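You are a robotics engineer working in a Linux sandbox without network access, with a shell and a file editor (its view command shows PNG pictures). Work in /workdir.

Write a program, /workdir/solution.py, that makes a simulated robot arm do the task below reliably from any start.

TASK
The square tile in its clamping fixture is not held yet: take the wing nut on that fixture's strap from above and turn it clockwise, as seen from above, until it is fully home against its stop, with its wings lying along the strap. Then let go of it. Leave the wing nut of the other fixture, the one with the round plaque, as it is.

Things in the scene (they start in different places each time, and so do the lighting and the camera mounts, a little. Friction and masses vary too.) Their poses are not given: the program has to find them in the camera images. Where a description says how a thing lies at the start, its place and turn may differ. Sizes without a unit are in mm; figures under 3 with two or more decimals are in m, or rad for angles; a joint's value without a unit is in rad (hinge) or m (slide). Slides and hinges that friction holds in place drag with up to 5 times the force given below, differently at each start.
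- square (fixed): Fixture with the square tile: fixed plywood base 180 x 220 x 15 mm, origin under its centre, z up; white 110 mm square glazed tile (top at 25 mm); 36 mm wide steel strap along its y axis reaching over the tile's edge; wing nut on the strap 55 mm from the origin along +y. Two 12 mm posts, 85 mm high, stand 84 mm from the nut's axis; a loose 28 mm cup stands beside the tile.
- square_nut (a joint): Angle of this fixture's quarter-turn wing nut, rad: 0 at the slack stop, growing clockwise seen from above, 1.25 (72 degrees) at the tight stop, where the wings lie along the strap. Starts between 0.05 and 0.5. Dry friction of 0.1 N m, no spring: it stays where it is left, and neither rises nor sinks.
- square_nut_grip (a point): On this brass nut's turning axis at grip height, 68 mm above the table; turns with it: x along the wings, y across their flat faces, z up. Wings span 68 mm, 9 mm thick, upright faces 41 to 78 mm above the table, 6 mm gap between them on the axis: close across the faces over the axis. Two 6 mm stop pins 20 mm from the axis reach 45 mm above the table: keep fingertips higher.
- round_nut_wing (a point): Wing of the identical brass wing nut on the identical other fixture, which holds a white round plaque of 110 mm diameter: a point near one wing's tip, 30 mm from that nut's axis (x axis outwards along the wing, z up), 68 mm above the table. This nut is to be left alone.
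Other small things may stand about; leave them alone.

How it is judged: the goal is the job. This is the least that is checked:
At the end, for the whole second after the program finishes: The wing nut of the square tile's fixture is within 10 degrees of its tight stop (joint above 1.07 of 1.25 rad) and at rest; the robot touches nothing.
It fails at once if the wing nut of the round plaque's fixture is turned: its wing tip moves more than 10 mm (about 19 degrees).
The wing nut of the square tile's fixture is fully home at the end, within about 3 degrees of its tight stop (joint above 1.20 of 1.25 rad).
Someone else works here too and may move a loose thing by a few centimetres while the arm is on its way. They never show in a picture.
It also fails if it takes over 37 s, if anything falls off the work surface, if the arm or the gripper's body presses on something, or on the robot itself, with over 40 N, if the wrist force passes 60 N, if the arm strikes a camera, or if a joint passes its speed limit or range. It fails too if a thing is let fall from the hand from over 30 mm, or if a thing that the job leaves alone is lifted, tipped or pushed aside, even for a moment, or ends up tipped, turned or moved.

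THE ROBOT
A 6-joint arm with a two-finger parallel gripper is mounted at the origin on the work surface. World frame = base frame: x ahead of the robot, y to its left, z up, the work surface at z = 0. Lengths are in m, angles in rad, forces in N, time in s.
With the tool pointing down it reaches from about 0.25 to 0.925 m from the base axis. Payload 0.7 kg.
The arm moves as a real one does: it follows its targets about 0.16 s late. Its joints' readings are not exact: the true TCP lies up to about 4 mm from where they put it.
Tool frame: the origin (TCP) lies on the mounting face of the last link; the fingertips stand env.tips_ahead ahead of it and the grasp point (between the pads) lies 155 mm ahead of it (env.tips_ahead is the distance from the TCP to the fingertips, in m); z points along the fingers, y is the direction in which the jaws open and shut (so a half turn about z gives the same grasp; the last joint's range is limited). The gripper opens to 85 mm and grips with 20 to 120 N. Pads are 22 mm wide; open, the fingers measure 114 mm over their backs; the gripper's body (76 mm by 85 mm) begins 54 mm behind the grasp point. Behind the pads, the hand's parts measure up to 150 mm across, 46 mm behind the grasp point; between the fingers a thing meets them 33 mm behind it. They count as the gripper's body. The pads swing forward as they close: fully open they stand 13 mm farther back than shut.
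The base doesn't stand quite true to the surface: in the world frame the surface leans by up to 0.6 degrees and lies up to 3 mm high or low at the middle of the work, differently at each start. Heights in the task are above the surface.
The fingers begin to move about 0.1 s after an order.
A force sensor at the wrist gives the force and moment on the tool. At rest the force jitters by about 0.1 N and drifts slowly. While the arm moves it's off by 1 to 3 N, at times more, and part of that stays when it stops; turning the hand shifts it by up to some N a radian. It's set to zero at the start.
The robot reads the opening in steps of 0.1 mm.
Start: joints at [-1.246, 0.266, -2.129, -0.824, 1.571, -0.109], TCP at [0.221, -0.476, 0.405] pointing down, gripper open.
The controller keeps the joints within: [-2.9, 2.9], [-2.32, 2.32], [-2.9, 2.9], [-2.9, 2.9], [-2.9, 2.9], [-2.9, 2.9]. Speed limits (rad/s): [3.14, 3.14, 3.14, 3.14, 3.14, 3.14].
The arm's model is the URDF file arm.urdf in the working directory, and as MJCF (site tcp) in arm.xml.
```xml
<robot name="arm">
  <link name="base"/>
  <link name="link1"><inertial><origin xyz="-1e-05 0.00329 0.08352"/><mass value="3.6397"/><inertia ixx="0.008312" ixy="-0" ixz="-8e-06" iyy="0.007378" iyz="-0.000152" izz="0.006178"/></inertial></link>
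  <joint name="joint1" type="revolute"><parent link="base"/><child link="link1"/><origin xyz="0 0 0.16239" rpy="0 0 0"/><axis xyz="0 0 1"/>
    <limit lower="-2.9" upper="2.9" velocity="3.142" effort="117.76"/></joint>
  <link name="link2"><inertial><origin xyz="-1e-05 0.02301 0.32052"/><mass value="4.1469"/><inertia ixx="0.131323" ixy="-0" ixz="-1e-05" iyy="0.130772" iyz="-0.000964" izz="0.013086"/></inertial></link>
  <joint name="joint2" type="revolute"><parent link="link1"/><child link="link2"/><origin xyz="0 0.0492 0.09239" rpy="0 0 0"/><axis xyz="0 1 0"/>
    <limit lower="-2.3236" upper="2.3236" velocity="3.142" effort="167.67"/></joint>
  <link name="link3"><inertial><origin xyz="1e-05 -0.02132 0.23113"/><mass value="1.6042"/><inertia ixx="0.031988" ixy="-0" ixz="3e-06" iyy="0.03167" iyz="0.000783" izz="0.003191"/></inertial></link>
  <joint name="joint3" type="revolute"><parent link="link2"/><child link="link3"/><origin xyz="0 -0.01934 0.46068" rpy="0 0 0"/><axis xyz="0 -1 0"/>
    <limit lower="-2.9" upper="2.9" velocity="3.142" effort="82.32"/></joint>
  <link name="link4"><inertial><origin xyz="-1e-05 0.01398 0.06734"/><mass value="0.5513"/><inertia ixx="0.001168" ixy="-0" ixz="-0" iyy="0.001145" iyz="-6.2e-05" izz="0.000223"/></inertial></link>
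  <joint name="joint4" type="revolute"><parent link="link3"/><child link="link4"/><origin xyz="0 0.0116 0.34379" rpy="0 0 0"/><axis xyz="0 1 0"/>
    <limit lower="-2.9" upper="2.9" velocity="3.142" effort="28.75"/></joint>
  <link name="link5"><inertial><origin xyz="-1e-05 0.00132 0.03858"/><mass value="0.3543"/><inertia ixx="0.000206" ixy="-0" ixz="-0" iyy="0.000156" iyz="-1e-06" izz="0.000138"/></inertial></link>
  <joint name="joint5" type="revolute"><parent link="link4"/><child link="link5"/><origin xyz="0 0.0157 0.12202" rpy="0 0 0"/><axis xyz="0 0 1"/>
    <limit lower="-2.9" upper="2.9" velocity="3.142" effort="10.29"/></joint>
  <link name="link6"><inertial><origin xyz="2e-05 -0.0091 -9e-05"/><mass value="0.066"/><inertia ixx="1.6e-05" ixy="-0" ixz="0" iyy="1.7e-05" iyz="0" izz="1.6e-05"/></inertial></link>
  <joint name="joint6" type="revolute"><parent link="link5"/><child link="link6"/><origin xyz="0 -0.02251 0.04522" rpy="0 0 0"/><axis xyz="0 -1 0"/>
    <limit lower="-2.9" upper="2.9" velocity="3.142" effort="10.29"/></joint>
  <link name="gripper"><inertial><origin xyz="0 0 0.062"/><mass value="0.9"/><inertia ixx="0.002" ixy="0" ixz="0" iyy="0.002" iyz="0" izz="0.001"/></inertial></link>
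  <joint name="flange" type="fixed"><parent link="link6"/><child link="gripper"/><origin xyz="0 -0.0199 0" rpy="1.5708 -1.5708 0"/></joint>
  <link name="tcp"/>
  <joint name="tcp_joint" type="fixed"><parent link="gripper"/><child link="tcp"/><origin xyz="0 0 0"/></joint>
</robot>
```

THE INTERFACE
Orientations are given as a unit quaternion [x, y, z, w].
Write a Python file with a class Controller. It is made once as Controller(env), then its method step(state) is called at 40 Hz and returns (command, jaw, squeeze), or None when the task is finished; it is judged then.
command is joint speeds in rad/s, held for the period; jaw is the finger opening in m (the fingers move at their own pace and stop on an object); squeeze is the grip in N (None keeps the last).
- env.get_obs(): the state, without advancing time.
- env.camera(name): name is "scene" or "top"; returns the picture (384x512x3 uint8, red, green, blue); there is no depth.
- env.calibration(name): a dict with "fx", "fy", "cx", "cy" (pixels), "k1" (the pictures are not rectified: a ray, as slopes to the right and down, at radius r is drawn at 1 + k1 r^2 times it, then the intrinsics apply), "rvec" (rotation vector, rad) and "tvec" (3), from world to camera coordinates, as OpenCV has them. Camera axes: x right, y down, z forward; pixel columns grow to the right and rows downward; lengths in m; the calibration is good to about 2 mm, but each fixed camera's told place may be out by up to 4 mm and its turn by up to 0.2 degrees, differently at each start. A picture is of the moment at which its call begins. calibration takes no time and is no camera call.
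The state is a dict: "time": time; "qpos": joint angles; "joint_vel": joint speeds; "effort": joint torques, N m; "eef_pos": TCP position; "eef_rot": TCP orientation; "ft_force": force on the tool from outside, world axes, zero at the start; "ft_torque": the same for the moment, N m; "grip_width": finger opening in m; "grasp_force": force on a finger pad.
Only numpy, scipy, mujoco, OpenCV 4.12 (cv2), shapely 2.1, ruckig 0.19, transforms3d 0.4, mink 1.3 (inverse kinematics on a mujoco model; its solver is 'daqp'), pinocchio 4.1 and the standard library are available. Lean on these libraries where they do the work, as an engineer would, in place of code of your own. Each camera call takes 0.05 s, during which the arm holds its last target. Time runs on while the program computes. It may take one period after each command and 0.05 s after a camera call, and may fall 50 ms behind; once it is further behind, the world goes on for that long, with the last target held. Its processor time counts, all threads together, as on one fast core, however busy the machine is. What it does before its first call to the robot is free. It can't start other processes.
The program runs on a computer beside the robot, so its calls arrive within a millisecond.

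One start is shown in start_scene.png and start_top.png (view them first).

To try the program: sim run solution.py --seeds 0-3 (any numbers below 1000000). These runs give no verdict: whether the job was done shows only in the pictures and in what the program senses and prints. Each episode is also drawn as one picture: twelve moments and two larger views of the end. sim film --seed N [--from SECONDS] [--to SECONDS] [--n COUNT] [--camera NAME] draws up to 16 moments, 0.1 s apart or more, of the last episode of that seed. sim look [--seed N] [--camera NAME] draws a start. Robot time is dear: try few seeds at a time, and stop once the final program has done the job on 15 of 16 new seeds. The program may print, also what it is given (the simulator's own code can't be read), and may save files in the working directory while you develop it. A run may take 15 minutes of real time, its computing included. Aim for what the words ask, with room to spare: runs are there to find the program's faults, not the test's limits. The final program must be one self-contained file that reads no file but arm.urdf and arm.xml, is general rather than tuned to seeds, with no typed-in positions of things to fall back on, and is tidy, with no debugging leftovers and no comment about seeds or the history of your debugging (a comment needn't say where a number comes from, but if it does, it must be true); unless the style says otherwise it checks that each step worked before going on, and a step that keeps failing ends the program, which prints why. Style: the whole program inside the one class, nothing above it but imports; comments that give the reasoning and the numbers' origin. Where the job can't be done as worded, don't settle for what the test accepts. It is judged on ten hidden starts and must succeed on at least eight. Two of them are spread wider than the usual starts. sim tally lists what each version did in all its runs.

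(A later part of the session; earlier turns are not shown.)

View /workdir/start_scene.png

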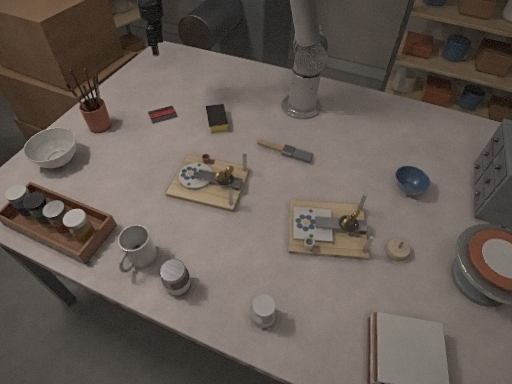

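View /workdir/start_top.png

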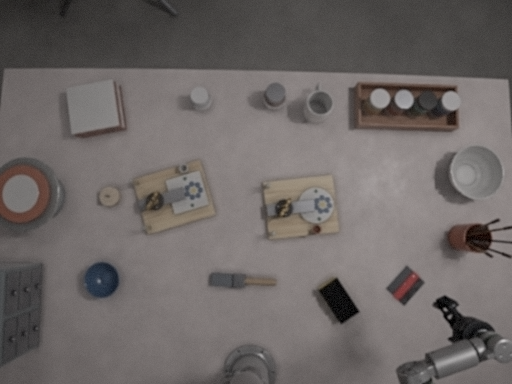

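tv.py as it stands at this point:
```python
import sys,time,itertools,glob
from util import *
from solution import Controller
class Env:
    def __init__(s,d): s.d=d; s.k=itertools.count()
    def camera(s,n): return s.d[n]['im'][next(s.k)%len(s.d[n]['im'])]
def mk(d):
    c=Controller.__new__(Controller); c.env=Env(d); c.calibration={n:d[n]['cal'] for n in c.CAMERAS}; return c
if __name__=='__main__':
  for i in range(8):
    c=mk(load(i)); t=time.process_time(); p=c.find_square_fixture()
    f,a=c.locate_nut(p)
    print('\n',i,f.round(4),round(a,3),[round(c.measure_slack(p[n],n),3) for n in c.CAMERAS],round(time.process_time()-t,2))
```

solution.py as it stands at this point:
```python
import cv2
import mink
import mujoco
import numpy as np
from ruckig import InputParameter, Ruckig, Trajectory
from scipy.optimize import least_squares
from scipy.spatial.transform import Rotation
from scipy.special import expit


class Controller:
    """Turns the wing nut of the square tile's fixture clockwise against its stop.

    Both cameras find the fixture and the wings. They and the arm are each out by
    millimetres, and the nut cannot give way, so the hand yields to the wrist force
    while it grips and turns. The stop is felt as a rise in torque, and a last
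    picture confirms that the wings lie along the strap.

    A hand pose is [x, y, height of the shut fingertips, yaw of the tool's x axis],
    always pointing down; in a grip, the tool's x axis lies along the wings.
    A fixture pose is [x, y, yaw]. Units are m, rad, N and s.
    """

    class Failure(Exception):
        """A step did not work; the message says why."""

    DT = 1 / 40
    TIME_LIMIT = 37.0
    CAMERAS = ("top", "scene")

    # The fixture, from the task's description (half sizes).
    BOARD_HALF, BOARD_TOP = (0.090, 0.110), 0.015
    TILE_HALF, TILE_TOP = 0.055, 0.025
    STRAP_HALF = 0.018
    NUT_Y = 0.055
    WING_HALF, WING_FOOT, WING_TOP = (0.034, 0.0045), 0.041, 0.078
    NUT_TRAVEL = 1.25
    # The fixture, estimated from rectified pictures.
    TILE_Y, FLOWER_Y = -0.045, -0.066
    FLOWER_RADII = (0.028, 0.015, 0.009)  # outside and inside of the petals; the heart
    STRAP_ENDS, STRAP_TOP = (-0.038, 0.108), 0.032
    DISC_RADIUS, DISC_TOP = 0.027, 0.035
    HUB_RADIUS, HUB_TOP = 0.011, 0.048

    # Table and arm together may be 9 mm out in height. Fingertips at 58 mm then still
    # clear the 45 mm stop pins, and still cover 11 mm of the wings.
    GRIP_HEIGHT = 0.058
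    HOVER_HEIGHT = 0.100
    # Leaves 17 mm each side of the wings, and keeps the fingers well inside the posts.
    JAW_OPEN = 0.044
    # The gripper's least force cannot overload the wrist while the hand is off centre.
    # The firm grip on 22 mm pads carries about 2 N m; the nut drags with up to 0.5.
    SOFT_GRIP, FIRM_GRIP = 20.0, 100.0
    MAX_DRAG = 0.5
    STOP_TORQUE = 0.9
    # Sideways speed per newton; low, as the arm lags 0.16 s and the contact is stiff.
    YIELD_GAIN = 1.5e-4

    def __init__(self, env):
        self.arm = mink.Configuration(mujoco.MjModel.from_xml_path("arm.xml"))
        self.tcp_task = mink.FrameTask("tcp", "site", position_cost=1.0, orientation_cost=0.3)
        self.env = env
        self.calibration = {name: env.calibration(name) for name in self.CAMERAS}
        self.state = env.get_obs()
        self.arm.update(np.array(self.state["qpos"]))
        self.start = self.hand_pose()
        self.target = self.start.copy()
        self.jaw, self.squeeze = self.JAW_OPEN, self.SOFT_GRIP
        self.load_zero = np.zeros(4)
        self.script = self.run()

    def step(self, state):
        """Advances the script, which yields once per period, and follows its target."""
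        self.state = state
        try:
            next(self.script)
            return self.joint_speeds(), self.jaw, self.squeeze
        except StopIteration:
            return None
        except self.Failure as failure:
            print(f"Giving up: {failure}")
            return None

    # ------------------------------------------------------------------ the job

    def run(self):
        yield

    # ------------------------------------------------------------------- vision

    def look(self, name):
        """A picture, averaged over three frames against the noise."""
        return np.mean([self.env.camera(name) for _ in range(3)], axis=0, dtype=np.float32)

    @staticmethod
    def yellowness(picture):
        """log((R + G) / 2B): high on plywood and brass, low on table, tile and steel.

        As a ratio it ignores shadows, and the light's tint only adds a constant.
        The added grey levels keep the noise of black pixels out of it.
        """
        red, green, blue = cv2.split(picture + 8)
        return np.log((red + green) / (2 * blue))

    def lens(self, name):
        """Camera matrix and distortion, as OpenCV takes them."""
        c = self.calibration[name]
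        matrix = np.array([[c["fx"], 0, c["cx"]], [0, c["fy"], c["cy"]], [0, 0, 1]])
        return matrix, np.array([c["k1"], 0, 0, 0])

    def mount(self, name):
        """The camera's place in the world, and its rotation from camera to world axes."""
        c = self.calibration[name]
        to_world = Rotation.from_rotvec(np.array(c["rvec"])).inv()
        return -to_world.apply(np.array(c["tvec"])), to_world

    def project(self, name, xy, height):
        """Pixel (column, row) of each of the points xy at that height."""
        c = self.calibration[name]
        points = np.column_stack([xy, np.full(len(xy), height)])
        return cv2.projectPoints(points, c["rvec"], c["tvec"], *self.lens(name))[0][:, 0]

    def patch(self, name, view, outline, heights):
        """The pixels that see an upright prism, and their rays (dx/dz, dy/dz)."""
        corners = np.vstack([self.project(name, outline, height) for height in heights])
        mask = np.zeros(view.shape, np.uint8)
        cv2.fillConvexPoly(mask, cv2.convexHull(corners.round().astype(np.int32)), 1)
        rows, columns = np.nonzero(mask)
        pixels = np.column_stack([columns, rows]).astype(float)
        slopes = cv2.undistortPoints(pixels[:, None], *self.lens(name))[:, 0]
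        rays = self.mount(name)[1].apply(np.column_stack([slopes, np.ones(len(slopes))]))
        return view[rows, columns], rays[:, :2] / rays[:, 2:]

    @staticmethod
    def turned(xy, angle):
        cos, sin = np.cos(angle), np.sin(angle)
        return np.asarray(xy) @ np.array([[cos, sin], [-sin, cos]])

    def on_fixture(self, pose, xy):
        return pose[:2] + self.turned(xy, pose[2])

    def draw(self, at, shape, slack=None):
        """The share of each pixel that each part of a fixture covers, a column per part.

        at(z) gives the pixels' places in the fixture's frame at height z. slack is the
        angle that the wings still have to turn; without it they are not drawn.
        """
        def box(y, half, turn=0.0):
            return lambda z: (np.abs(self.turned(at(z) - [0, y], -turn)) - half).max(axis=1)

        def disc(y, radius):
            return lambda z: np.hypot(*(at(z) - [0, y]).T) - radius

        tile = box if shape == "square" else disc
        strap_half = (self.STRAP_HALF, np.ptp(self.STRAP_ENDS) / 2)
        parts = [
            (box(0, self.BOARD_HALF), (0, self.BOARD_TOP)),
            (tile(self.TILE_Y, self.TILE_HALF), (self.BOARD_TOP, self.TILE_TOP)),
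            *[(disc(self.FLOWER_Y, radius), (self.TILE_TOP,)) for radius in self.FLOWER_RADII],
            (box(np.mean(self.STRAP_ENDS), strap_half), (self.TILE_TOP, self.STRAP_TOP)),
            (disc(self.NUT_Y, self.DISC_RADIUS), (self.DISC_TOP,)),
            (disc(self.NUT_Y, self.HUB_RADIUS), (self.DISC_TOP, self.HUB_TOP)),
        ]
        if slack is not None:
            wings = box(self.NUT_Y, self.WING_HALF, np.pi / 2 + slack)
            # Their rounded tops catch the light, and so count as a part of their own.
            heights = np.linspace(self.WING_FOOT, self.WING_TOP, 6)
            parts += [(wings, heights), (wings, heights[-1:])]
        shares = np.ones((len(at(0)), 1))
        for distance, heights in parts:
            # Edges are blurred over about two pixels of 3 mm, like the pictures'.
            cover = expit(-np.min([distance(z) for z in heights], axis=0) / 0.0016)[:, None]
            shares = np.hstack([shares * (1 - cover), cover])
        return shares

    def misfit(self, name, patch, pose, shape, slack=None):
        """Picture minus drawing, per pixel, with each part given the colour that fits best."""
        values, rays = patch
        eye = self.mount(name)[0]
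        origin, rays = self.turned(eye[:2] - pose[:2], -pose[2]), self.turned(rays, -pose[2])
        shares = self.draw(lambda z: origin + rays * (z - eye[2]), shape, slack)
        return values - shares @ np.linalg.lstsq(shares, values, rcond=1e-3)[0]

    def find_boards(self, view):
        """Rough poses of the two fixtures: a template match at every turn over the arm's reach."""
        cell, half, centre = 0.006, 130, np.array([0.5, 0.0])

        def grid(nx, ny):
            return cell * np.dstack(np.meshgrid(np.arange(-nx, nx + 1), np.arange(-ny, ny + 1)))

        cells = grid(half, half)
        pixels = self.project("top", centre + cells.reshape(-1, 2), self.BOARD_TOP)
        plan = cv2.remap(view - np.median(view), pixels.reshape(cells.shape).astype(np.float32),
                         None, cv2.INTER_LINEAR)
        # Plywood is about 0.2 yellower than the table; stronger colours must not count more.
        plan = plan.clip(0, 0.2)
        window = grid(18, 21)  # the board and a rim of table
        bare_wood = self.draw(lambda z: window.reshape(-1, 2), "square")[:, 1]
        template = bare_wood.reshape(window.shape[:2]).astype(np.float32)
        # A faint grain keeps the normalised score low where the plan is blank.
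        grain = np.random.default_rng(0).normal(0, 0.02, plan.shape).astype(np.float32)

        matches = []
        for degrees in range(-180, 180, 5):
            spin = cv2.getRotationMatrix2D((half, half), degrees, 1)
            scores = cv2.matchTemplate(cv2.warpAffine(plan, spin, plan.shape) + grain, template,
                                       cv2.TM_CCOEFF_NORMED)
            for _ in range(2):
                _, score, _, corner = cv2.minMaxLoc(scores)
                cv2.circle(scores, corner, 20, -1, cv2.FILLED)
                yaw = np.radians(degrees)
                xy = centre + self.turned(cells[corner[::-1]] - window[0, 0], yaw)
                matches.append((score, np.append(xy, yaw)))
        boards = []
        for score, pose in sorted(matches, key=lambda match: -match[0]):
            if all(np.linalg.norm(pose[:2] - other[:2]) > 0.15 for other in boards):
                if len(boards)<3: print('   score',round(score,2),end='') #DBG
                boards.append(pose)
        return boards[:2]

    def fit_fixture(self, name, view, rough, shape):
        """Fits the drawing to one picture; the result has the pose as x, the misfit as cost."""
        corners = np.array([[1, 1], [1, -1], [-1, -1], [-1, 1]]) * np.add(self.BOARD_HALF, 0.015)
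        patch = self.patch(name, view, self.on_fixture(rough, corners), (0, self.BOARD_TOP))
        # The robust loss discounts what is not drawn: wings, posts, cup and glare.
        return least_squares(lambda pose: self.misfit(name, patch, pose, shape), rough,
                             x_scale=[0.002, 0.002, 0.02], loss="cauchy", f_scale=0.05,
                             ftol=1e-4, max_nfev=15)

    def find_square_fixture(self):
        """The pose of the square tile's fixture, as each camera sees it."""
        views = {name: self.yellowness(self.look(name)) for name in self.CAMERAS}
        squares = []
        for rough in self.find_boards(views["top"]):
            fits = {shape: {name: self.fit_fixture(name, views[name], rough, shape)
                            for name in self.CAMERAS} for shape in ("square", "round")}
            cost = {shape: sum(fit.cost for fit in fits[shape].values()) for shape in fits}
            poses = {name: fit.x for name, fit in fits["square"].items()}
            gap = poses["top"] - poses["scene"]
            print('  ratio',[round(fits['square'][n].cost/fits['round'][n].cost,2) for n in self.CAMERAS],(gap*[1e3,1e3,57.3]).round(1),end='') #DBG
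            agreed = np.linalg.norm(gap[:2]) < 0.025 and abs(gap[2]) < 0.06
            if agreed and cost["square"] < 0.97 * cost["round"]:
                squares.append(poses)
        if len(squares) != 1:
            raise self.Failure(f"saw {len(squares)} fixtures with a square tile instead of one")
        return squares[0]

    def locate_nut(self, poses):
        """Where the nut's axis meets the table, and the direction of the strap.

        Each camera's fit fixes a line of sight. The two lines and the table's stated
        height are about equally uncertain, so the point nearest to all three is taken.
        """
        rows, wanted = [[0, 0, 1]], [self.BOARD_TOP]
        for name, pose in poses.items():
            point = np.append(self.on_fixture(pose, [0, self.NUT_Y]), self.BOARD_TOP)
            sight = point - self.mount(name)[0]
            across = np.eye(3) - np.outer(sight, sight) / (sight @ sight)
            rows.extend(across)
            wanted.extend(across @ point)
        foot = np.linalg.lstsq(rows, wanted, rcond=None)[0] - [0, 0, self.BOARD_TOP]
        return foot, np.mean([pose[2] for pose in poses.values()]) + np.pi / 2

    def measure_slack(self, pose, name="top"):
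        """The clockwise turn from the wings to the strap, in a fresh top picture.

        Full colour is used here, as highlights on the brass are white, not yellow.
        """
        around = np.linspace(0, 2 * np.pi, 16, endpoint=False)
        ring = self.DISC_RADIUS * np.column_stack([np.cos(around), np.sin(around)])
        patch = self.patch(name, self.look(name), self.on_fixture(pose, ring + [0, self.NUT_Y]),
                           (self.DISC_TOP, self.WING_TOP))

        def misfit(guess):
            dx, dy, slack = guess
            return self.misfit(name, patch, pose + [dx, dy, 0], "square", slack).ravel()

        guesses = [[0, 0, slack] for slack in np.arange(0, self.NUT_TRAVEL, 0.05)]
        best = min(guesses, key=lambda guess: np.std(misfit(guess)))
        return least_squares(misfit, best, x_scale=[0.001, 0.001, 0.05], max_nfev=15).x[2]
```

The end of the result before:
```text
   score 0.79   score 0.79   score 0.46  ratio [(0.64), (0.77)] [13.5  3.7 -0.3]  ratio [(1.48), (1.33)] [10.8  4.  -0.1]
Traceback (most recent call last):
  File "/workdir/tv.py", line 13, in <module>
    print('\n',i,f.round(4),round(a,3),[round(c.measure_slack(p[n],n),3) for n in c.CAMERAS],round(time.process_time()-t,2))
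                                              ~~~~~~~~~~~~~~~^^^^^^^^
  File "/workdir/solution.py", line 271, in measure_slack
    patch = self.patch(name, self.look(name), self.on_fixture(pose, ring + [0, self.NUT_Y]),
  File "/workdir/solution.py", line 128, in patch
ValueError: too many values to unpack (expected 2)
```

```bash
cd /workdir; sed -i 's/np.zeros(view.shape, np.uint8)/np.zeros(view.shape[:2], np.uint8)/' solution.py; OMP_NUM_THREADS=1 python3 tv.py | sed 's/np.float64//g'
```

```text
   score 0.79   score 0.79   score 0.46  ratio [(0.64), (0.77)] [13.5  3.7 -0.3]  ratio [(1.48), (1.33)] [10.8  4.  -0.1]
 0 [0.5502 0.3146 0.0037] 1.677 [(0.901), (0.95)] 1.83
   score 0.85   score 0.82   score 0.45  ratio [(0.65), (0.87)] [-6.1  5.9 -0.3]  ratio [(1.48), (1.27)] [-4.7  6.4 -0.5]
 1 [ 0.5209 -0.1487 -0.0008] 1.569 [(0.957), (0.905)] 1.79
   score 0.83   score 0.81   score 0.46  ratio [(0.64), (0.81)] [ 5.1 -2.5 -0.4]  ratio [(1.48), (1.23)] [ 3.8 -4.2 -0.3]
 2 [0.5139 0.2487 0.0012] 1.573 [(1.135), (1.221)] 1.89
   score 0.81   score 0.8   score 0.51  ratio [(1.45), (1.31)] [-1.6 -2.7 -0.3]  ratio [(0.65), (0.81)] [-4.1 -3.3 -0.3]
 3 [ 0.4183 -0.0879 -0.0011] 1.896 [(1.017), (1.167)] 1.7
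   score 0.83   score 0.82   score 0.5  ratio [(0.65), (0.75)] [ 3.2 -0.6 -0.4]  ratio [(1.54), (1.33)] [ 2.2  2.8 -0.6]
 4 [0.6721 0.2303 0.0008] 0.979 [(0.977), (0.995)] 1.85
   score 0.82   score 0.8   score 0.5  ratio [(1.46), (1.34)] [ 1.2  1.1 -0.5]  ratio [(0.68), (0.86)] [-2.8  4.2 -0.4]
 5 [ 5.759e-01 -1.975e-01 -2.000e-04] 1.1 [(0.884), (0.873)] 1.73
   score 0.81   score 0.8   score 0.47  ratio [(0.62), (0.74)] [-0.1 -0.3 -0.3]  ratio [(1.57), (1.34)] [-2.4 -0.4 -0.2]
 6 [0.4916 0.3233 0.    ] 1.55 [(0.922), (0.949)] 1.68
   score 0.81   score 0.81   score 0.51  ratio [(0.68), (0.79)] [ 1.6 -1.   0. ]  ratio [(1.44), (1.58)] [ 3.2 -1.5 -0. ]
 7 [ 4.569e-01 -7.800e-03  3.000e-04] 1.517 [(0.98), (1.149)] 1.62
```

```bash
cd /workdir; python3 - <<'E'
s=open('solution.py').read()
s=s.replace('''    def run(self):
        yield
''','''    def run(self):
        poses = self.find_square_fixture()
        foot, strap = self.locate_nut(poses)
        slack = self.measure_slack(poses["top"])
        home = self.choose_grip_yaw(foot, strap)
        print(f"Nut at {foot[:2].round(3)} m, {np.degrees(slack):.0f} degrees from home.")
        # The hand crosses the table at its starting height, above everything on it.
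        travel = self.start[2]
        aside = np.sign(self.start[1] - foot[1]) * 0.5

        for _ in range(3):
            yield from self.move([*foot[:2], travel, home + slack])
            try:
                yield from self.lower(foot[2])
                yield from self.grip()
                yield from self.turn(home)
                problem = None
            except self.Failure as failure:
                problem = str(failure)
            yield from self.release(travel)
            foot[:2] = self.target[:2]

            # Swinging about the base takes the whole arm out of the top camera's view of the nut.
            yield from self.move([*self.turned(foot[:2], aside), travel, home + aside])
            slack = self.measure_slack(poses["top"])
            if problem is None and abs(slack) < 0.12:
                print(f"Done: the wings are seen {np.degrees(slack):.1f} degrees from the strap.")
                return
            problem = problem or f"the wings are seen {np.degrees(slack):.0f} degrees from the strap"
            print(f"Attempt failed: {problem}.")
            if self.state["time"] > self.TIME_LIMIT - 17:
                break
        raise self.Failure(problem)

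    def choose_grip_yaw(self, foot, strap):
        """Of the two hand yaws along the strap, the one that keeps joint 6 nearest mid-range."""
        swing = np.arctan2(foot[1], foot[0]) - np.arctan2(self.start[1], self.start[0])
        neutral = self.start[3] + self.arm.q[5] + swing
        return strap + np.pi * np.round((neutral - strap - self.NUT_TRAVEL / 2) / np.pi)

    def lower(self, table):
        """Brings the open fingers down on either side of the wings, stopping at any touch."""
        x, y, _, yaw = self.target
        yield from self.move([x, y, table + self.HOVER_HEIGHT, yaw])
        yield from self.tare()
        for _ in self.move([x, y, table + self.GRIP_HEIGHT, yaw], speed=0.03):
            if np.linalg.norm(self.load()[:3]) > 8:
                raise self.Failure("the fingers met something on the way down")
            yield

    def grip(self):
        """Closes until a pad touches, centres the hand on the wings, then grips firmly."""
        thickness = 2 * self.WING_HALF[1]
        across = self.turned([0, 1], self.target[3])
        yield from self.tare()
        while self.jaw > thickness:
            push = self.load()[:2] @ across
            if abs(push) > 2:
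                # With one pad on the wings, the hand is off by half of the spare opening.
                width = self.state["grip_width"]
                self.jaw = width
                shift = np.sign(push) * across * max(width - thickness, 0) / 2
                yield from self.move(self.target + [*shift, 0, 0])
                break
            self.jaw -= 0.02 * self.DT
            yield
        while self.jaw > 0:
            self.jaw = max(self.jaw - 0.025 * self.DT, 0)
            yield from self.comply()
        for self.squeeze in np.linspace(self.SOFT_GRIP, self.FIRM_GRIP, 20):
            yield from self.comply()
        if abs(self.state["grip_width"] - thickness) > 0.004:
            raise self.Failure(f"the jaws closed to {1000 * self.state['grip_width']:.1f} mm, "
                               "which is not the wings' thickness")

    def turn(self, home):
        """Turns clockwise until the stop pushes back, and checks that it does so at the strap."""
        rate, pressed = 0.0, 0
        while pressed < 4:
            remaining = self.target[3] - home
            if remaining < -0.2:
                raise self.Failure("the hand turned past the strap without feeling the stop")
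            load = self.load()
            pressed = pressed + 1 if load[3] > self.STOP_TORQUE else 0
            # Slow near the stop, and slower the more a side force waits to be yielded to.
            wanted = np.interp(remaining, [0.03, 0.2], [0.06, 0.4])
            wanted *= np.interp(np.linalg.norm(load[:2]), [8, 20], [1, 0])
            rate = 0.0 if pressed else min(wanted, rate + 0.8 * self.DT)
            self.target[3] -= rate * self.DT
            yield from self.comply()
        short = self.hand_pose()[3] - home
        print(f"Stop felt {np.degrees(short):.1f} degrees before the strap's direction.")
        if short > 0.05:
            raise self.Failure("the nut jammed short of the strap")

    def release(self, height):
        """Opens the fingers and lifts the hand straight off the nut."""
        self.jaw, self.squeeze = self.JAW_OPEN, self.SOFT_GRIP
        for _ in self.wait(2.0):
            if self.state["grip_width"] > self.JAW_OPEN - 0.01:
                break
            yield
        else:
            raise self.Failure("the fingers do not open")
        x, y, _, yaw = self.target
        yield from self.move([x, y, height, yaw])

    # ------------------------------------------------------------------ the arm

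    def hand_pose(self):
        x_axis = Rotation.from_quat(self.state["eef_rot"]).apply([1, 0, 0])
        x, y, z = self.state["eef_pos"]
        return np.array([x, y, z - self.env.tips_ahead, np.arctan2(x_axis[1], x_axis[0])])

    def joint_speeds(self):
        """Speeds that take the commanded joints, not the lagging real ones, to the target."""
        x, y, height, yaw = self.target
        self.tcp_task.set_target(mink.SE3.from_rotation_and_translation(
            mink.SO3.from_rpy_radians(np.pi, 0, yaw), np.array([x, y, height + self.env.tips_ahead])))
        speeds = mink.solve_ik(self.arm, [self.tcp_task], self.DT, "daqp", damping=1e-6)
        speeds /= max(1, np.abs(speeds).max() / 2.2)  # 70 % of the joints' limit
        self.arm.integrate_inplace(speeds, self.DT)
        return speeds

    def move(self, goal, speed=0.45):
        """A smooth move from rest to rest, including the time the arm needs to catch up."""
        plan, path = InputParameter(4), Trajectory(4)
        plan.current_position, plan.target_position = list(self.target), list(goal)
        plan.max_velocity = [speed] * 3 + [1.2]
        plan.max_acceleration = [1.2] * 3 + [4.0]
        plan.max_jerk = [8.0] * 3 + [30.0]
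        Ruckig(4).calculate(plan, path)
        for time in np.arange(0, path.duration, self.DT) + self.DT:
            self.target = np.array(path.at_time(min(time, path.duration))[0])
            yield
        yield from self.wait(0.25)

    def wait(self, seconds):
        for _ in range(round(seconds / self.DT)):
            yield

    def load(self):
        """Force on the hand, and the torque about the vertical, since the last tare."""
        return np.append(self.state["ft_force"], self.state["ft_torque"][2]) - self.load_zero

    def tare(self):
        """Zeroes the wrist sensor, which every move leaves with an offset."""
        samples = []
        for _ in self.wait(0.15):
            yield
            samples.append(self.load())
        self.load_zero += np.mean(samples, axis=0)

    def comply(self):
        """One period of giving way to the force on the hand."""
        force = self.load()[:3]
        if np.linalg.norm(force) > 40:
            raise self.Failure("the nut pushes too hard on the hand")
        self.target[:3] += self.YIELD_GAIN * force * self.DT
        yield
''')
s=s.replace('def measure_slack(self, pose, name="top")','def measure_slack(self, pose)')
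a=s.index('    def measure_slack(')
s=s[:a]+s[a:].replace('(name','("top"')
s=''.join(l for l in s.splitlines(True) if '#DBG' not in l)
open('solution.py','w').write(s)
E
cat > logtail.txt <<'E'

import pickle
Base=Controller
class Controller(Base):
    def step(s,st):
        r=Base.step(s,st)
        if not hasattr(s,'L'): s.L=[]
        g=s.script.gi_yieldfrom
        s.L.append(dict(t=st['time'],ph=g.__name__ if g else '',load=s.load(),tg=s.target.copy(),hp=s.hand_pose(),w=st['grip_width'],jaw=s.jaw,gf=st['grasp_force'],q=st['qpos']))
        if r is None:
            k=int(abs(s.calibration['top']['tvec'][0])*1e8)%100000
            pickle.dump(s.L,open(f'data/log{k}.pkl','wb')); print('log',k)
            d={n:dict(cal=s.calibration[n], im=[s.env.camera(n) for _ in range(3)]) for n in ("top",)}
            pickle.dump(d,open(f'data/end{k}.pkl','wb'))
        return r
E
cat > show.py <<'E'
import pickle,sys,numpy as np
np.set_printoptions(suppress=True,linewidth=200,precision=2,floatmode='fixed')
L=pickle.load(open(f'data/log{sys.argv[1]}.pkl','rb')); n=int(sys.argv[2])
o=[l for l in L if l['ph']=='grip'][0]['tg']; print(o)
def rel(p):
    d=p-o; d[3]=(d[3]+np.pi)%(2*np.pi)-np.pi; return d*[1e3,1e3,1e3,57.3]
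for l in L[::n]:
    if l['ph'] in sys.argv[3:]: print(f"{l['t']:.2f} {l['ph'][:4]}",l['load'],rel(l['tg']),rel(l['hp']),f"w {l['w']*1e3:.1f} {l['jaw']*1e3:.1f} gf {l['gf']:.0f}")
E
cat solution.py logtail.txt > dev.py; sim run dev.py --seeds 0; python3 show.py 78695 4 lower grip turn release; ls pics
```

```text
seed 0: ran (18.34 s, 0.82 s of it while the program computed)
  peaks (forces smoothed over 0.04 s; joint_speed as a share of its limit): {'wrist_N': 23.66, 'joint_speed': 0.39}
  printed:
    Nut at [0.55  0.315] m, 52 degrees from home.
    Stop felt -1.8 degrees before the strap's direction.
    Done: the wings are seen -2.1 degrees from the strap.
    log 78695
seed 0 drawn, picture: /workdir/pics/film_9_0.png
1 run
[ 0.55  0.31  0.06 -0.56]
3.87 lowe [-0.56 -0.10 -0.26  0.01] [  0.00   0.00 168.55   0.00] [ -0.73  -1.06 170.85  -0.09] w 44.0 44.0 gf 0
3.97 lowe [-0.87  0.06 -0.07  0.01] [  0.00   0.00 161.99   0.00] [ -0.37  -0.69 170.27  -0.06] w 44.0 44.0 gf 0
4.07 lowe [-1.06 -0.22  0.84  0.01] [  0.00   0.00 143.99   0.00] [  0.34  -0.16 167.99  -0.03] w 44.0 44.0 gf 0
4.17 lowe [-0.64 -1.31  1.10  0.00] [  0.00   0.00 116.07   0.00] [  1.51   0.54 159.92  -0.02] w 44.0 44.0 gf 0
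4.27 lowe [-0.23 -1.14  1.26  0.01] [ 0.00  0.00 85.43  0.00] [  1.65   0.67 139.19  -0.01] w 44.0 44.0 gf 0
4.37 lowe [-1.99  0.50 -0.83 -0.01] [ 0.00  0.00 60.06  0.00] [  1.89   0.78 110.99  -0.01] w 44.0 44.0 gf 0
4.47 lowe [-0.56  1.60 -1.99 -0.00] [ 0.00  0.00 45.90  0.00] [ 1.96  0.81 81.87 -0.01] w 44.0 44.0 gf 0
4.57 lowe [ 0.25  0.43 -1.96  0.00] [ 0.00  0.00 42.11  0.00] [ 1.78  0.72 59.23 -0.01] w 44.0 44.0 gf 0
4.67 lowe [-0.58 -0.61 -1.63  0.01] [ 0.00  0.00 42.00  0.00] [ 1.54  0.61 47.25 -0.01] w 44.0 44.0 gf 0
4.77 lowe [-0.87 -0.44 -0.51  0.01] [ 0.00  0.00 42.00  0.00] [ 1.13  0.44 44.01 -0.01] w 44.0 44.0 gf 0
4.87 lowe [-0.59 -0.13 -0.20  0.01] [ 0.00  0.00 42.00  0.00] [ 0.82  0.31 43.90 -0.01] w 44.0 44.0 gf 0
4.97 lowe [-0.63  0.09 -0.28  0.01] [ 0.00  0.00 42.00  0.00] [ 0.58  0.17 43.74 -0.01] w 44.0 44.0 gf 0
5.07 lowe [-0.02 -0.14 -0.18 -0.01] [ 0.00  0.00 41.83  0.00] [ 0.41  0.10 43.59 -0.02] w 44.0 44.0 gf 0
5.17 lowe [-0.45 -0.67 -0.01  0.00] [ 0.00  0.00 39.34  0.00] [ 0.32  0.07 43.25 -0.01] w 44.0 44.0 gf 0
5.27 lowe [ 0.31 -0.69  0.47  0.00] [ 0.00  0.00 36.34  0.00] [ 0.28  0.04 41.86 -0.01] w 44.0 44.0 gf 0
5.37 lowe [-0.22  0.16  0.48  0.01] [ 0.00  0.00 33.34  0.00] [ 0.24  0.02 39.12 -0.01] w 44.0 44.0 gf 0
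5.47 lowe [-0.38 -0.03  0.30  0.00] [ 0.00  0.00 30.34  0.00] [ 0.20 -0.00 35.95 -0.01] w 44.0 44.0 gf 0
5.57 lowe [-0.31 -0.36  0.52 -0.01] [ 0.00  0.00 27.34  0.00] [ 0.19  0.01 32.88  0.00] w 44.0 44.0 gf 0
5.67 lowe [0.71 0.02 0.65 0.00] [ 0.00  0.00 24.34  0.00] [ 0.20  0.01 29.90  0.00] w 44.0 44.0 gf 0
5.77 lowe [ 0.30 -0.14  0.35  0.00] [ 0.00  0.00 21.34  0.00] [ 0.20  0.01 26.97  0.00] w 44.0 44.0 gf 0
5.87 lowe [ 0.42 -0.33  0.36  0.00] [ 0.00  0.00 18.34  0.00] [ 0.19  0.01 23.94  0.00] w 44.0 44.0 gf 0
5.97 lowe [ 0.70 -0.18  0.98  0.01] [ 0.00  0.00 15.34  0.00] [ 0.20  0.00 20.97  0.00] w 44.0 44.0 gf 0
6.07 lowe [0.06 0.67 0.36 0.00] [ 0.00  0.00 12.34  0.00] [ 0.20 -0.00 17.97  0.00] w 44.0 44.0 gf 0
6.17 lowe [-0.15 -0.06  0.54 -0.01] [0.00 0.00 9.34 0.00] [ 0.19  0.01 15.00  0.00] w 44.0 44.0 gf 0
6.27 lowe [-0.56 -0.35 -0.07  0.01] [0.00 0.00 6.34 0.00] [ 0.13  0.16 11.99  0.02] w 44.0 44.0 gf 0
6.37 lowe [-0.03 -0.14  0.15  0.00] [0.00 0.00 3.34 0.00] [0.00 0.36 9.01 0.04] w 44.0 44.0 gf 0
6.47 lowe [-0.56 -0.15  0.31 -0.00] [0.00 0.00 0.50 0.00] [-0.00  0.38  5.98  0.04] w 44.0 44.0 gf 0
6.57 lowe [-0.64 -0.45 -0.15 -0.00] [0.00 0.00 0.00 0.00] [-0.01  0.38  3.02  0.04] w 44.0 44.0 gf 0
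6.67 lowe [ 0.41  0.24 -0.01 -0.00] [0.00 0.00 0.00 0.00] [-0.04  0.35  0.91  0.04] w 44.0 44.0 gf 0
6.77 lowe [-0.06  0.30 -0.03  0.00] [0.00 0.00 0.00 0.00] [-0.03  0.36  0.47  0.04] w 44.0 44.0 gf 0
6.87 grip [-0.16  0.48  0.05  0.01] [0.00 0.00 0.00 0.00] [-0.00  0.35  0.54  0.04] w 44.0 44.0 gf 0
6.97 grip [-0.08 -0.01 -0.03  0.01] [0.00 0.00 0.00 0.00] [0.01 0.35 0.55 0.04] w 44.0 43.5 gf 0
7.07 grip [ 0.00  0.02 -0.00 -0.00] [0.00 0.00 0.00 0.00] [-0.01  0.37  0.56  0.04] w 44.0 41.5 gf 0
7.17 grip [-0.01  0.08  0.07 -0.01] [0.00 0.00 0.00 0.00] [0.00 0.36 0.54 0.04] w 42.1 39.5 gf 0
7.27 grip [-0.13  0.07 -0.06  0.01] [0.00 0.00 0.00 0.00] [-0.00  0.36  0.55  0.04] w 40.1 37.5 gf 0
7.37 grip [-0.00  0.06 -0.07  0.01] [0.00 0.00 0.00 0.00] [-0.01  0.37  0.54  0.04] w 38.1 35.5 gf 0
7.47 grip [ 0.03 -0.10 -0.03 -0.01] [0.00 0.00 0.00 0.00] [-0.01  0.37  0.55  0.04] w 36.2 33.5 gf 0
7.57 grip [ 0.10 -0.01 -0.01  0.01] [0.00 0.00 0.00 0.00] [-0.00  0.36  0.55  0.04] w 34.1 31.5 gf 0
7.67 grip [ 0.12  0.05 -0.20 -0.01] [0.00 0.00 0.00 0.00] [-0.01  0.36  0.55  0.04] w 32.1 29.5 gf 0
7.77 grip [ 0.17  0.02 -0.07 -0.00] [0.00 0.00 0.00 0.00] [-0.00  0.37  0.56  0.04] w 30.1 27.5 gf 0
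7.87 grip [ 0.14  0.01 -0.05 -0.00] [0.00 0.00 0.00 0.00] [-0.01  0.36  0.54  0.04] w 28.1 25.5 gf 0
7.97 grip [ 0.12 -0.00 -0.10 -0.00] [0.00 0.00 0.00 0.00] [-0.00  0.38  0.56  0.04] w 26.1 23.5 gf 0
8.07 grip [ 0.12  0.04 -0.04 -0.01] [0.00 0.00 0.00 0.00] [-0.02  0.38  0.54  0.04] w 24.1 21.5 gf 0
8.17 grip [ 0.11  0.04 -0.05 -0.01] [0.00 0.00 0.00 0.00] [-0.00  0.37  0.56  0.04] w 22.1 19.5 gf 0
8.27 grip [ 0.13  0.13 -0.04  0.01] [0.00 0.00 0.00 0.00] [-0.02  0.38  0.54  0.04] w 20.2 17.5 gf 0
8.37 grip [ 0.14 -0.04 -0.08  0.00] [0.00 0.00 0.00 0.00] [-0.01  0.38  0.53  0.04] w 18.1 15.5 gf 0
8.47 grip [0.07 0.01 0.03 0.01] [0.00 0.00 0.00 0.00] [-0.02  0.38  0.53  0.04] w 16.1 13.5 gf 0
8.57 grip [ 0.18  0.06 -0.00  0.00] [0.00 0.00 0.00 0.00] [-0.02  0.38  0.54  0.04] w 14.1 11.5 gf 0
8.67 grip [ 0.10 -0.09 -0.05  0.00] [0.00 0.00 0.00 0.00] [-0.01  0.38  0.54  0.04] w 12.1 9.5 gf 0
8.77 grip [ 0.15 -0.00 -0.05  0.01] [ 0.00 -0.00  0.00  0.00] [-0.01  0.36  0.54  0.04] w 10.1 7.1 gf 0
8.87 grip [ 0.99  3.02 -1.33 -0.13] [ 0.02  0.04 -0.02  0.00] [0.01 0.41 0.66 0.04] w 8.4 4.6 gf 20
8.97 grip [ 1.01  2.95 -0.98 -0.12] [ 0.04  0.08 -0.04  0.00] [0.02 0.41 0.67 0.04] w 8.4 2.1 gf 20
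9.07 grip [ 0.97  2.89 -1.15 -0.11] [ 0.05  0.13 -0.06  0.00] [0.01 0.42 0.64 0.03] w 8.4 0.0 gf 20
9.17 grip [ 0.52  2.72  0.07 -0.14] [ 0.06  0.17 -0.06  0.00] [0.01 0.41 0.68 0.03] w 8.2 0.0 gf 29
9.27 grip [-0.42  2.21  2.73 -0.13] [ 0.06  0.20 -0.04  0.00] [0.03 0.42 0.69 0.02] w 7.8 0.0 gf 46
9.37 grip [-1.31  1.69  4.98 -0.14] [0.05 0.23 0.02 0.00] [0.02 0.42 0.75 0.03] w 7.3 0.0 gf 62
9.47 grip [-2.46  1.02  7.37 -0.11] [0.01 0.25 0.12 0.00] [0.02 0.44 0.77 0.01] w 6.9 0.0 gf 79
9.57 grip [-3.38  0.56  9.76 -0.11] [-0.03  0.26  0.25  0.00] [0.02 0.42 0.78 0.01] w 6.4 0.0 gf 96
9.67 turn [-4.00  0.19 10.34 -0.10] [-0.09  0.27  0.41 -0.29] [0.02 0.45 0.80 0.01] w 6.3 0.0 gf 100
9.77 turn [-3.94  0.26 10.36  0.04] [-0.15  0.27  0.56 -1.03] [ 0.02  0.44  0.79 -0.11] w 6.3 0.0 gf 100
9.87 turn [-4.15 -0.23 10.60  0.14] [-0.21  0.27  0.72 -2.23] [ 0.03  0.42  0.80 -0.56] w 6.3 0.0 gf 100
9.97 turn [-5.82 -1.35 11.19  0.12] [-0.28  0.26  0.89 -3.90] [ 0.03  0.43  0.80 -1.44] w 6.3 0.0 gf 100
10.07 turn [-6.36 -2.08 12.21  0.15] [-0.37  0.23  1.06 -6.02] [ 0.01  0.40  0.76 -2.77] w 6.3 0.0 gf 100
10.17 turn [-8.63 -3.73 13.92  0.15] [-0.48  0.19  1.26 -8.23] [-0.00  0.39  0.80 -4.55] w 6.3 0.0 gf 100
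10.27 turn [-9.23 -6.06 16.52  0.14] [ -0.62   0.11   1.50 -10.07] [-0.04  0.34  0.76 -6.62] w 6.3 0.0 gf 100
10.37 turn [-9.43 -6.73 19.19  0.16] [ -0.76   0.02   1.78 -11.76] [-0.11  0.30  0.73 -8.61] w 6.3 0.0 gf 101
10.47 turn [-8.94 -5.85 19.97  0.15] [ -0.90  -0.07   2.08 -13.41] [ -0.16   0.27   0.72 -10.43] w 6.3 0.0 gf 101
10.57 turn [-6.63 -5.79 16.36  0.15] [ -1.01  -0.16   2.34 -15.40] [ -0.26   0.21   0.75 -12.14] w 6.3 0.0 gf 100
10.67 turn [-4.33 -5.48 14.73  0.14] [ -1.09  -0.24   2.56 -17.69] [ -0.36   0.16   0.74 -13.96] w 6.3 0.0 gf 100
10.77 turn [-4.68 -4.98 12.53  0.14] [ -1.15  -0.32   2.76 -19.98] [ -0.42   0.12   0.79 -16.05] w 6.3 0.0 gf 100
10.87 turn [-3.82 -4.89 10.78  0.14] [ -1.21  -0.40   2.93 -22.27] [ -0.53   0.06   0.80 -18.27] w 6.3 0.0 gf 100
10.97 turn [-1.93 -4.13  9.18  0.14] [ -1.24  -0.47   3.08 -24.56] [ -0.63   0.03   0.80 -20.54] w 6.3 0.0 gf 99
11.07 turn [-1.74 -4.40  8.27  0.15] [ -1.27  -0.54   3.21 -26.86] [ -0.69  -0.05   0.83 -22.82] w 6.3 0.0 gf 99
11.17 turn [-2.68 -4.08  7.46  0.13] [ -1.31  -0.61   3.33 -29.15] [ -0.79  -0.07   0.84 -25.11] w 6.3 0.0 gf 99
11.27 turn [-1.92 -4.35  7.96  0.13] [ -1.34  -0.67   3.44 -31.44] [ -0.88  -0.12   0.83 -27.39] w 6.3 0.0 gf 99
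11.37 turn [-1.47 -4.65  6.97  0.14] [ -1.37  -0.74   3.55 -33.73] [ -0.92  -0.15   0.83 -29.68] w 6.3 0.0 gf 99
11.47 turn [-0.98 -4.53  5.47  0.14] [ -1.38  -0.81   3.64 -36.02] [ -0.98  -0.20   0.85 -31.97] w 6.3 0.0 gf 99
11.57 turn [-1.05 -3.95  6.01  0.13] [ -1.39  -0.87   3.72 -38.32] [ -1.06  -0.21   0.85 -34.26] w 6.3 0.0 gf 99
11.67 turn [-0.86 -4.67  6.33  0.13] [ -1.41  -0.94   3.82 -40.61] [ -1.15  -0.23   0.84 -36.54] w 6.3 0.0 gf 99
11.77 turn [-1.03 -4.48  5.80  0.14] [ -1.42  -1.01   3.91 -42.66] [ -1.22  -0.26   0.84 -38.83] w 6.3 0.0 gf 99
11.87 turn [-1.49 -3.84  5.05  0.14] [ -1.44  -1.07   3.99 -44.33] [ -1.29  -0.29   0.85 -41.00] w 6.3 0.0 gf 99
11.97 turn [-0.46 -3.50  4.49  0.12] [ -1.44  -1.13   4.07 -45.69] [ -1.33  -0.32   0.86 -42.90] w 6.3 0.0 gf 99
12.07 turn [ 4.91 -0.33 -3.76  0.11] [ -1.41  -1.16   4.08 -46.79] [ -1.38  -0.33   0.94 -44.51] w 6.3 0.0 gf 98
12.17 turn [  9.15   2.32 -11.09   0.12] [ -1.29  -1.13   3.94 -47.64] [ -1.41  -0.34   1.01 -45.83] w 6.3 0.0 gf 98
12.27 turn [ 7.27  2.45 -9.14  0.12] [ -1.16  -1.10   3.80 -48.35] [ -1.42  -0.35   0.98 -46.87] w 6.3 0.0 gf 98
12.37 turn [ 6.51  2.13 -7.72  0.11] [ -1.06  -1.06   3.67 -48.97] [ -1.43  -0.36   0.94 -47.70] w 6.3 0.0 gf 98
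12.47 turn [ 5.57  1.95 -6.69  0.13] [ -0.98  -1.03   3.57 -49.46] [ -1.44  -0.36   0.95 -48.40] w 6.3 0.0 gf 98
12.57 turn [ 5.28  1.92 -5.91  0.11] [ -0.89  -1.01   3.48 -49.87] [ -1.44  -0.33   0.96 -48.98] w 6.3 0.0 gf 98
12.67 turn [  7.70   2.57 -10.76   0.11] [ -0.80  -0.98   3.36 -50.22] [ -1.48  -0.34   1.00 -49.47] w 6.3 0.0 gf 98
12.77 turn [  7.85   2.81 -10.47   0.13] [ -0.68  -0.94   3.20 -50.55] [ -1.46  -0.35   1.00 -49.87] w 6.3 0.0 gf 98
12.87 turn [  7.34   2.34 -10.08   0.11] [ -0.57  -0.90   3.05 -50.89] [ -1.47  -0.36   0.97 -50.22] w 6.3 0.0 gf 98
12.97 turn [ 7.00  1.84 -9.37  0.11] [ -0.46  -0.87   2.90 -51.23] [ -1.48  -0.34   1.01 -50.56] w 6.3 0.0 gf 98
13.07 turn [ 6.59  2.04 -9.21  0.12] [ -0.36  -0.84   2.76 -51.58] [ -1.49  -0.35   0.98 -50.90] w 6.3 0.0 gf 98
13.17 turn [ 5.49  1.82 -8.71  0.12] [ -0.27  -0.81   2.63 -51.92] [ -1.49  -0.36   0.97 -51.24] w 6.3 0.0 gf 98
13.27 turn [ 5.26  1.35 -8.52  0.12] [ -0.19  -0.79   2.50 -52.26] [ -1.49  -0.37   0.98 -51.59] w 6.3 0.0 gf 98
13.37 turn [ 5.22  0.76 -8.11  0.26] [ -0.11  -0.78   2.37 -52.61] [ -1.49  -0.36   0.97 -51.91] w 6.3 0.0 gf 98
13.47 turn [ 4.44  1.24 -7.80  0.44] [ -0.04  -0.76   2.26 -52.95] [ -1.45  -0.43   0.97 -52.24] w 6.3 0.0 gf 98
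13.57 turn [ 3.39  2.33 -7.59  0.64] [  0.01  -0.73   2.14 -53.29] [ -1.36  -0.57   0.96 -52.59] w 6.3 0.0 gf 99
13.67 turn [ 1.87  1.56 -7.59  0.82] [  0.06  -0.70   2.02 -53.64] [ -1.30  -0.57   0.97 -52.93] w 6.3 0.0 gf 99
13.77 turn [-0.68  0.78 -6.86  1.00] [  0.06  -0.69   1.92 -53.72] [ -1.20  -0.53   0.99 -53.27] w 6.3 0.0 gf 99
13.87 rele [-3.08  0.44 -6.82  1.11] [  0.05  -0.68   1.89 -53.72] [ -1.14  -0.53   0.97 -53.50] w 6.3 44.0 gf 99
13.97 rele [-0.15 -0.45  2.74 -0.01] [  0.05  -0.68   1.89 -53.72] [ -0.73  -0.60   1.49 -53.82] w 12.2 44.0 gf 0
14.07 rele [ 1.02  0.07  0.68 -0.01] [  0.05  -0.68   1.89 -53.72] [  1.14  -0.69   3.83 -53.89] w 27.1 44.0 gf 0
14.17 rele [ 0.60 -0.20  0.22 -0.01] [  0.05  -0.68   2.45 -53.72] [  1.28  -0.86   3.96 -53.91] w 42.0 44.0 gf 0
14.27 rele [ 0.58 -0.46  0.08  0.00] [  0.05  -0.68   9.02 -53.72] [  1.27  -0.85   3.94 -53.91] w 44.0 44.0 gf 0
14.37 rele [ 0.86 -0.39 -0.46 -0.00] [  0.05  -0.68  27.02 -53.72] [  1.20  -0.90   6.19 -53.88] w 44.0 44.0 gf 0
14.47 rele [ 1.18 -0.41 -0.40 -0.01] [  0.05  -0.68  56.57 -53.72] [  0.38  -1.29  14.90 -53.85] w 44.0 44.0 gf 0
14.57 rele [ 1.18 -1.38 -0.45 -0.01] [  0.05  -0.68  92.55 -53.72] [  0.29  -1.32  35.40 -53.85] w 44.0 44.0 gf 0
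14.67 rele [ 0.45 -0.63  0.03 -0.00] [  0.05  -0.68 126.99 -53.72] [  0.68  -1.15  66.30 -53.85] w 44.0 44.0 gf 0
14.77 rele [ 0.82  0.55  2.70 -0.00] [  0.05  -0.68 152.34 -53.72] [  0.91  -1.03 101.70 -53.85] w 44.0 44.0 gf 0
14.87 rele [-0.01 -1.60 -1.01  0.00] [  0.05  -0.68 165.72 -53.72] [  0.81  -1.08 133.90 -53.85] w 44.0 44.0 gf 0
14.97 rele [ 0.13 -0.44  1.94 -0.02] [  0.05  -0.68 169.05 -53.72] [  0.46  -1.24 156.44 -53.85] w 44.0 44.0 gf 0
15.07 rele [ 0.54 -0.25  1.65 -0.01] [  0.05  -0.68 169.11 -53.72] [  0.17  -1.35 167.41 -53.85] w 44.0 44.0 gf 0
15.17 rele [ 0.12 -0.30  0.35 -0.00] [  0.05  -0.68 169.11 -53.72] [  0.15  -1.37 169.41 -53.82] w 44.0 44.0 gf 0
15.27 rele [ 0.73 -0.61  0.19 -0.01] [  0.05  -0.68 169.11 -53.72] [  0.22  -1.35 169.14 -53.81] w 44.0 44.0 gf 0
film_9_0.png
```

View /workdir/pics/film_9_0.png

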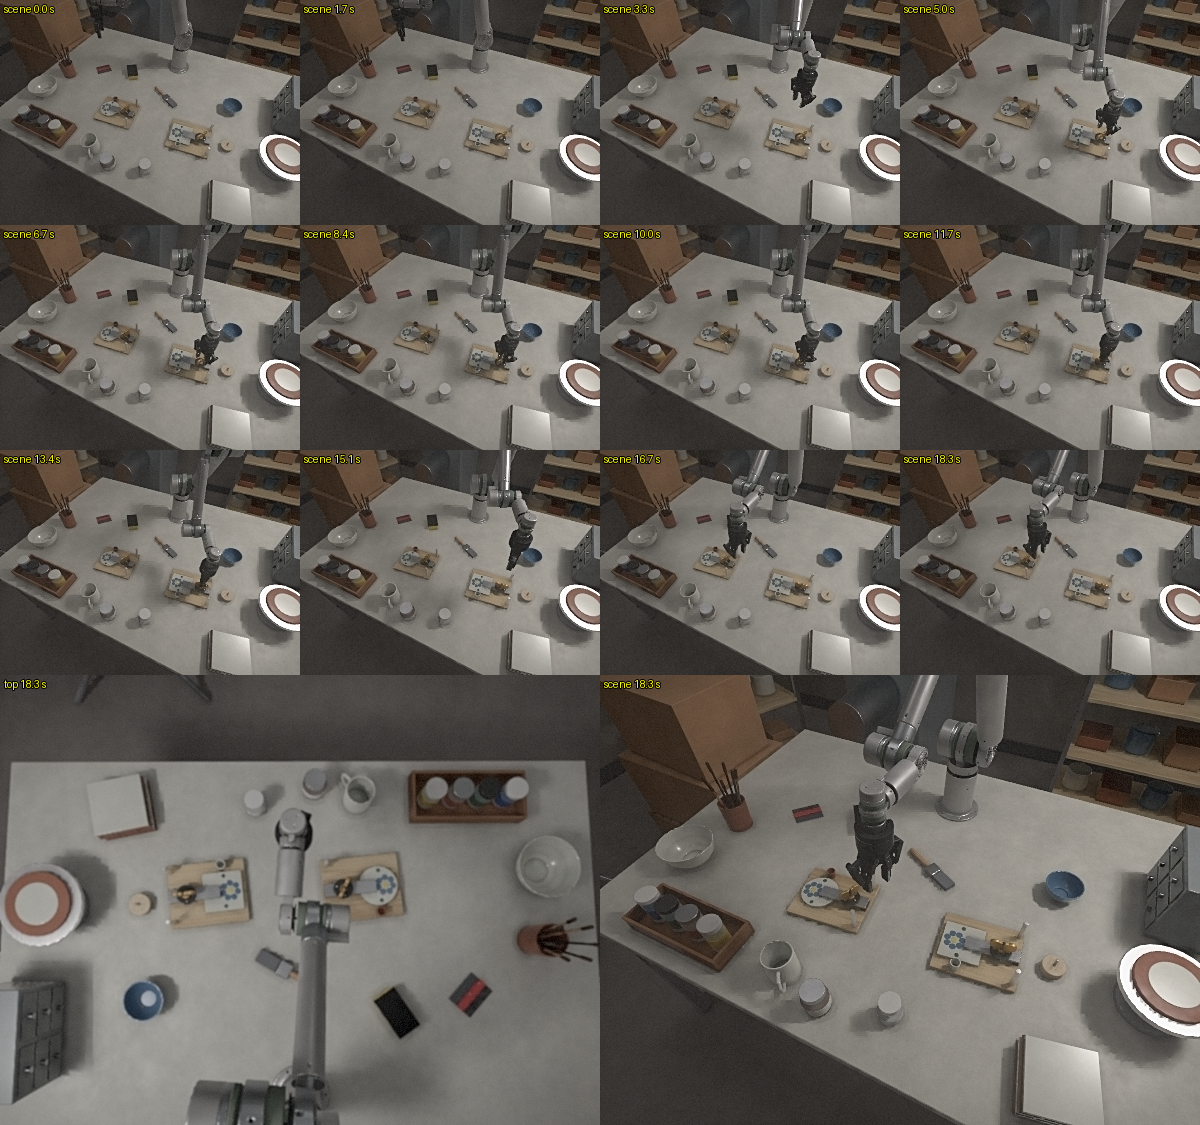

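```bash
cd /workdir; python3 - <<'E'
s=open('solution.py').read()
def rep(a,b):
    global s
    assert s.count(a)==1,a
    s=s.replace(a,b)
rep('Ruckig, Trajectory','Ruckig, Synchronization, Trajectory')
rep('''        Ruckig(4).calc''','''        plan.synchronization = Synchronization.Phase
        Ruckig(4).calc''')
rep('"""A smooth move from','"""A straight move from')
rep('''    # The firm grip on 22 mm pads carries about 2 N m; the nut drags with up to 0.5.
    SOFT_GRIP, FIRM_GRIP = 20.0, 100.0
    MAX_DRAG = 0.5
    STOP_TORQUE = 0.9
    # Sideways speed per newton; low, as the arm lags 0.16 s and the contact is stiff.
    YIELD_GAIN = 1.5e-4
''','''    SOFT_GRIP, FIRM_GRIP = 20.0, 80.0
    # Between the nut's worst drag (5 x 0.1 N m) and what the grip carries (80 N x 22 mm).
    STOP_TORQUE = 0.85
    # Speed of giving way, per newton. The held arm measures roughly 6 N/mm, so a force
    # fades in about 0.4 s: slow enough to be stable with the arm's lag of 0.16 s.
    YIELD_GAIN = 4e-4
''')
rep('''        aside = np.sign(self.start[1] - foot[1]) * 0.5
''','''        # A swing about the base, across the middle of the table, uncovers the nut for the
        # top camera without leaving the work area.
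        aside = -np.copysign(0.5, foot[1])
''')
rep('''            # Swinging about the base takes the whole arm out of the top camera's view of the nut.
''','')
rep('''        for self.squeeze in np.linspace(self.SOFT_GRIP, self.FIRM_GRIP, 20):
            yield from self.comply()
''','''        for _ in self.wait(0.3):
            yield from self.comply()
''')
rep('''"which is not the wings' thickness")
''','''"which is not the wings' thickness")
        for squeeze in np.linspace(self.SOFT_GRIP, self.FIRM_GRIP, 20):
            self.squeeze = squeeze
            yield from self.comply()
''')
rep('''        rate, pressed = 0.0, 0
        while pressed < 4:
''','''        rate, pressed, deadline = 0.0, 0, self.state["time"] + 10
        while pressed < 4:
            if self.state["time"] > deadline:
                raise self.Failure("the turn stalled")
''')
rep('''        if short > 0.05:
''','''        # At this torque the fingers twist by about 0.03 rad, so the hand should be past the strap.
        if short > 0.015:
''')
open('solution.py','w').write(s)
E
cat > stress.txt <<'E'
B2=Controller
class Controller(B2):
    def locate_nut(s,p):
        f,a=B2.locate_nut(s,p)
        k=int(abs(s.calibration['top']['tvec'][0])*1e8)%100000
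        ang={87957:0,44167:np.pi/2,34487:np.pi,20927:-2.3}.get(k,k)
        f[:2]+=s.turned([0.007,0],a+1.0+ang); return f,a
E
cat solution.py logtail.txt stress.txt > stress.py; sim run stress.py --seeds 1-4
```

```text
seed 1: ran (18.29 s, 0.89 s of it while the program computed)
  peaks (forces smoothed over 0.04 s; joint_speed as a share of its limit): {'wrist_N': 18.56, 'joint_speed': 0.4}
  printed:
    Nut at [ 0.515 -0.145] m, 55 degrees from home.
    Stop felt -2.8 degrees before the strap's direction.
    Done: the wings are seen 1.0 degrees from the strap.
    log 87957
seed 2: ran (19.86 s, 0.96 s of it while the program computed)
  peaks (forces smoothed over 0.04 s; joint_speed as a share of its limit): {'wrist_N': 19.58, 'joint_speed': 0.4}
  printed:
    Nut at [0.51  0.243] m, 65 degrees from home.
    Stop felt -1.8 degrees before the strap's direction.
    Done: the wings are seen -0.3 degrees from the strap.
    log 44167
seed 3: ran (19.45 s, 0.82 s of it while the program computed)
  peaks (forces smoothed over 0.04 s; joint_speed as a share of its limit): {'wrist_N': 32.53, 'joint_speed': 0.51}
  printed:
    Nut at [ 0.425 -0.09 ] m, 58 degrees from home.
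    Stop felt -3.2 degrees before the strap's direction.
    Done: the wings are seen -1.2 degrees from the strap.
    log 34487
seed 4: ran (20.52 s, 0.85 s of it while the program computed)
  peaks (forces smoothed over 0.04 s; joint_speed as a share of its limit): {'wrist_N': 23.01, 'joint_speed': 0.25}
  printed:
    Nut at [0.679 0.228] m, 56 degrees from home.
    Stop felt -1.7 degrees before the strap's direction.
    Done: the wings are seen -2.2 degrees from the strap.
    log 20927
seed 1 drawn, picture: /workdir/pics/film_13_1.png
seed 2 drawn, picture: /workdir/pics/film_13_2.png
seed 3 drawn, picture: /workdir/pics/film_13_3.png
seed 4 drawn, picture: /workdir/pics/film_13_4.png
4 run
```

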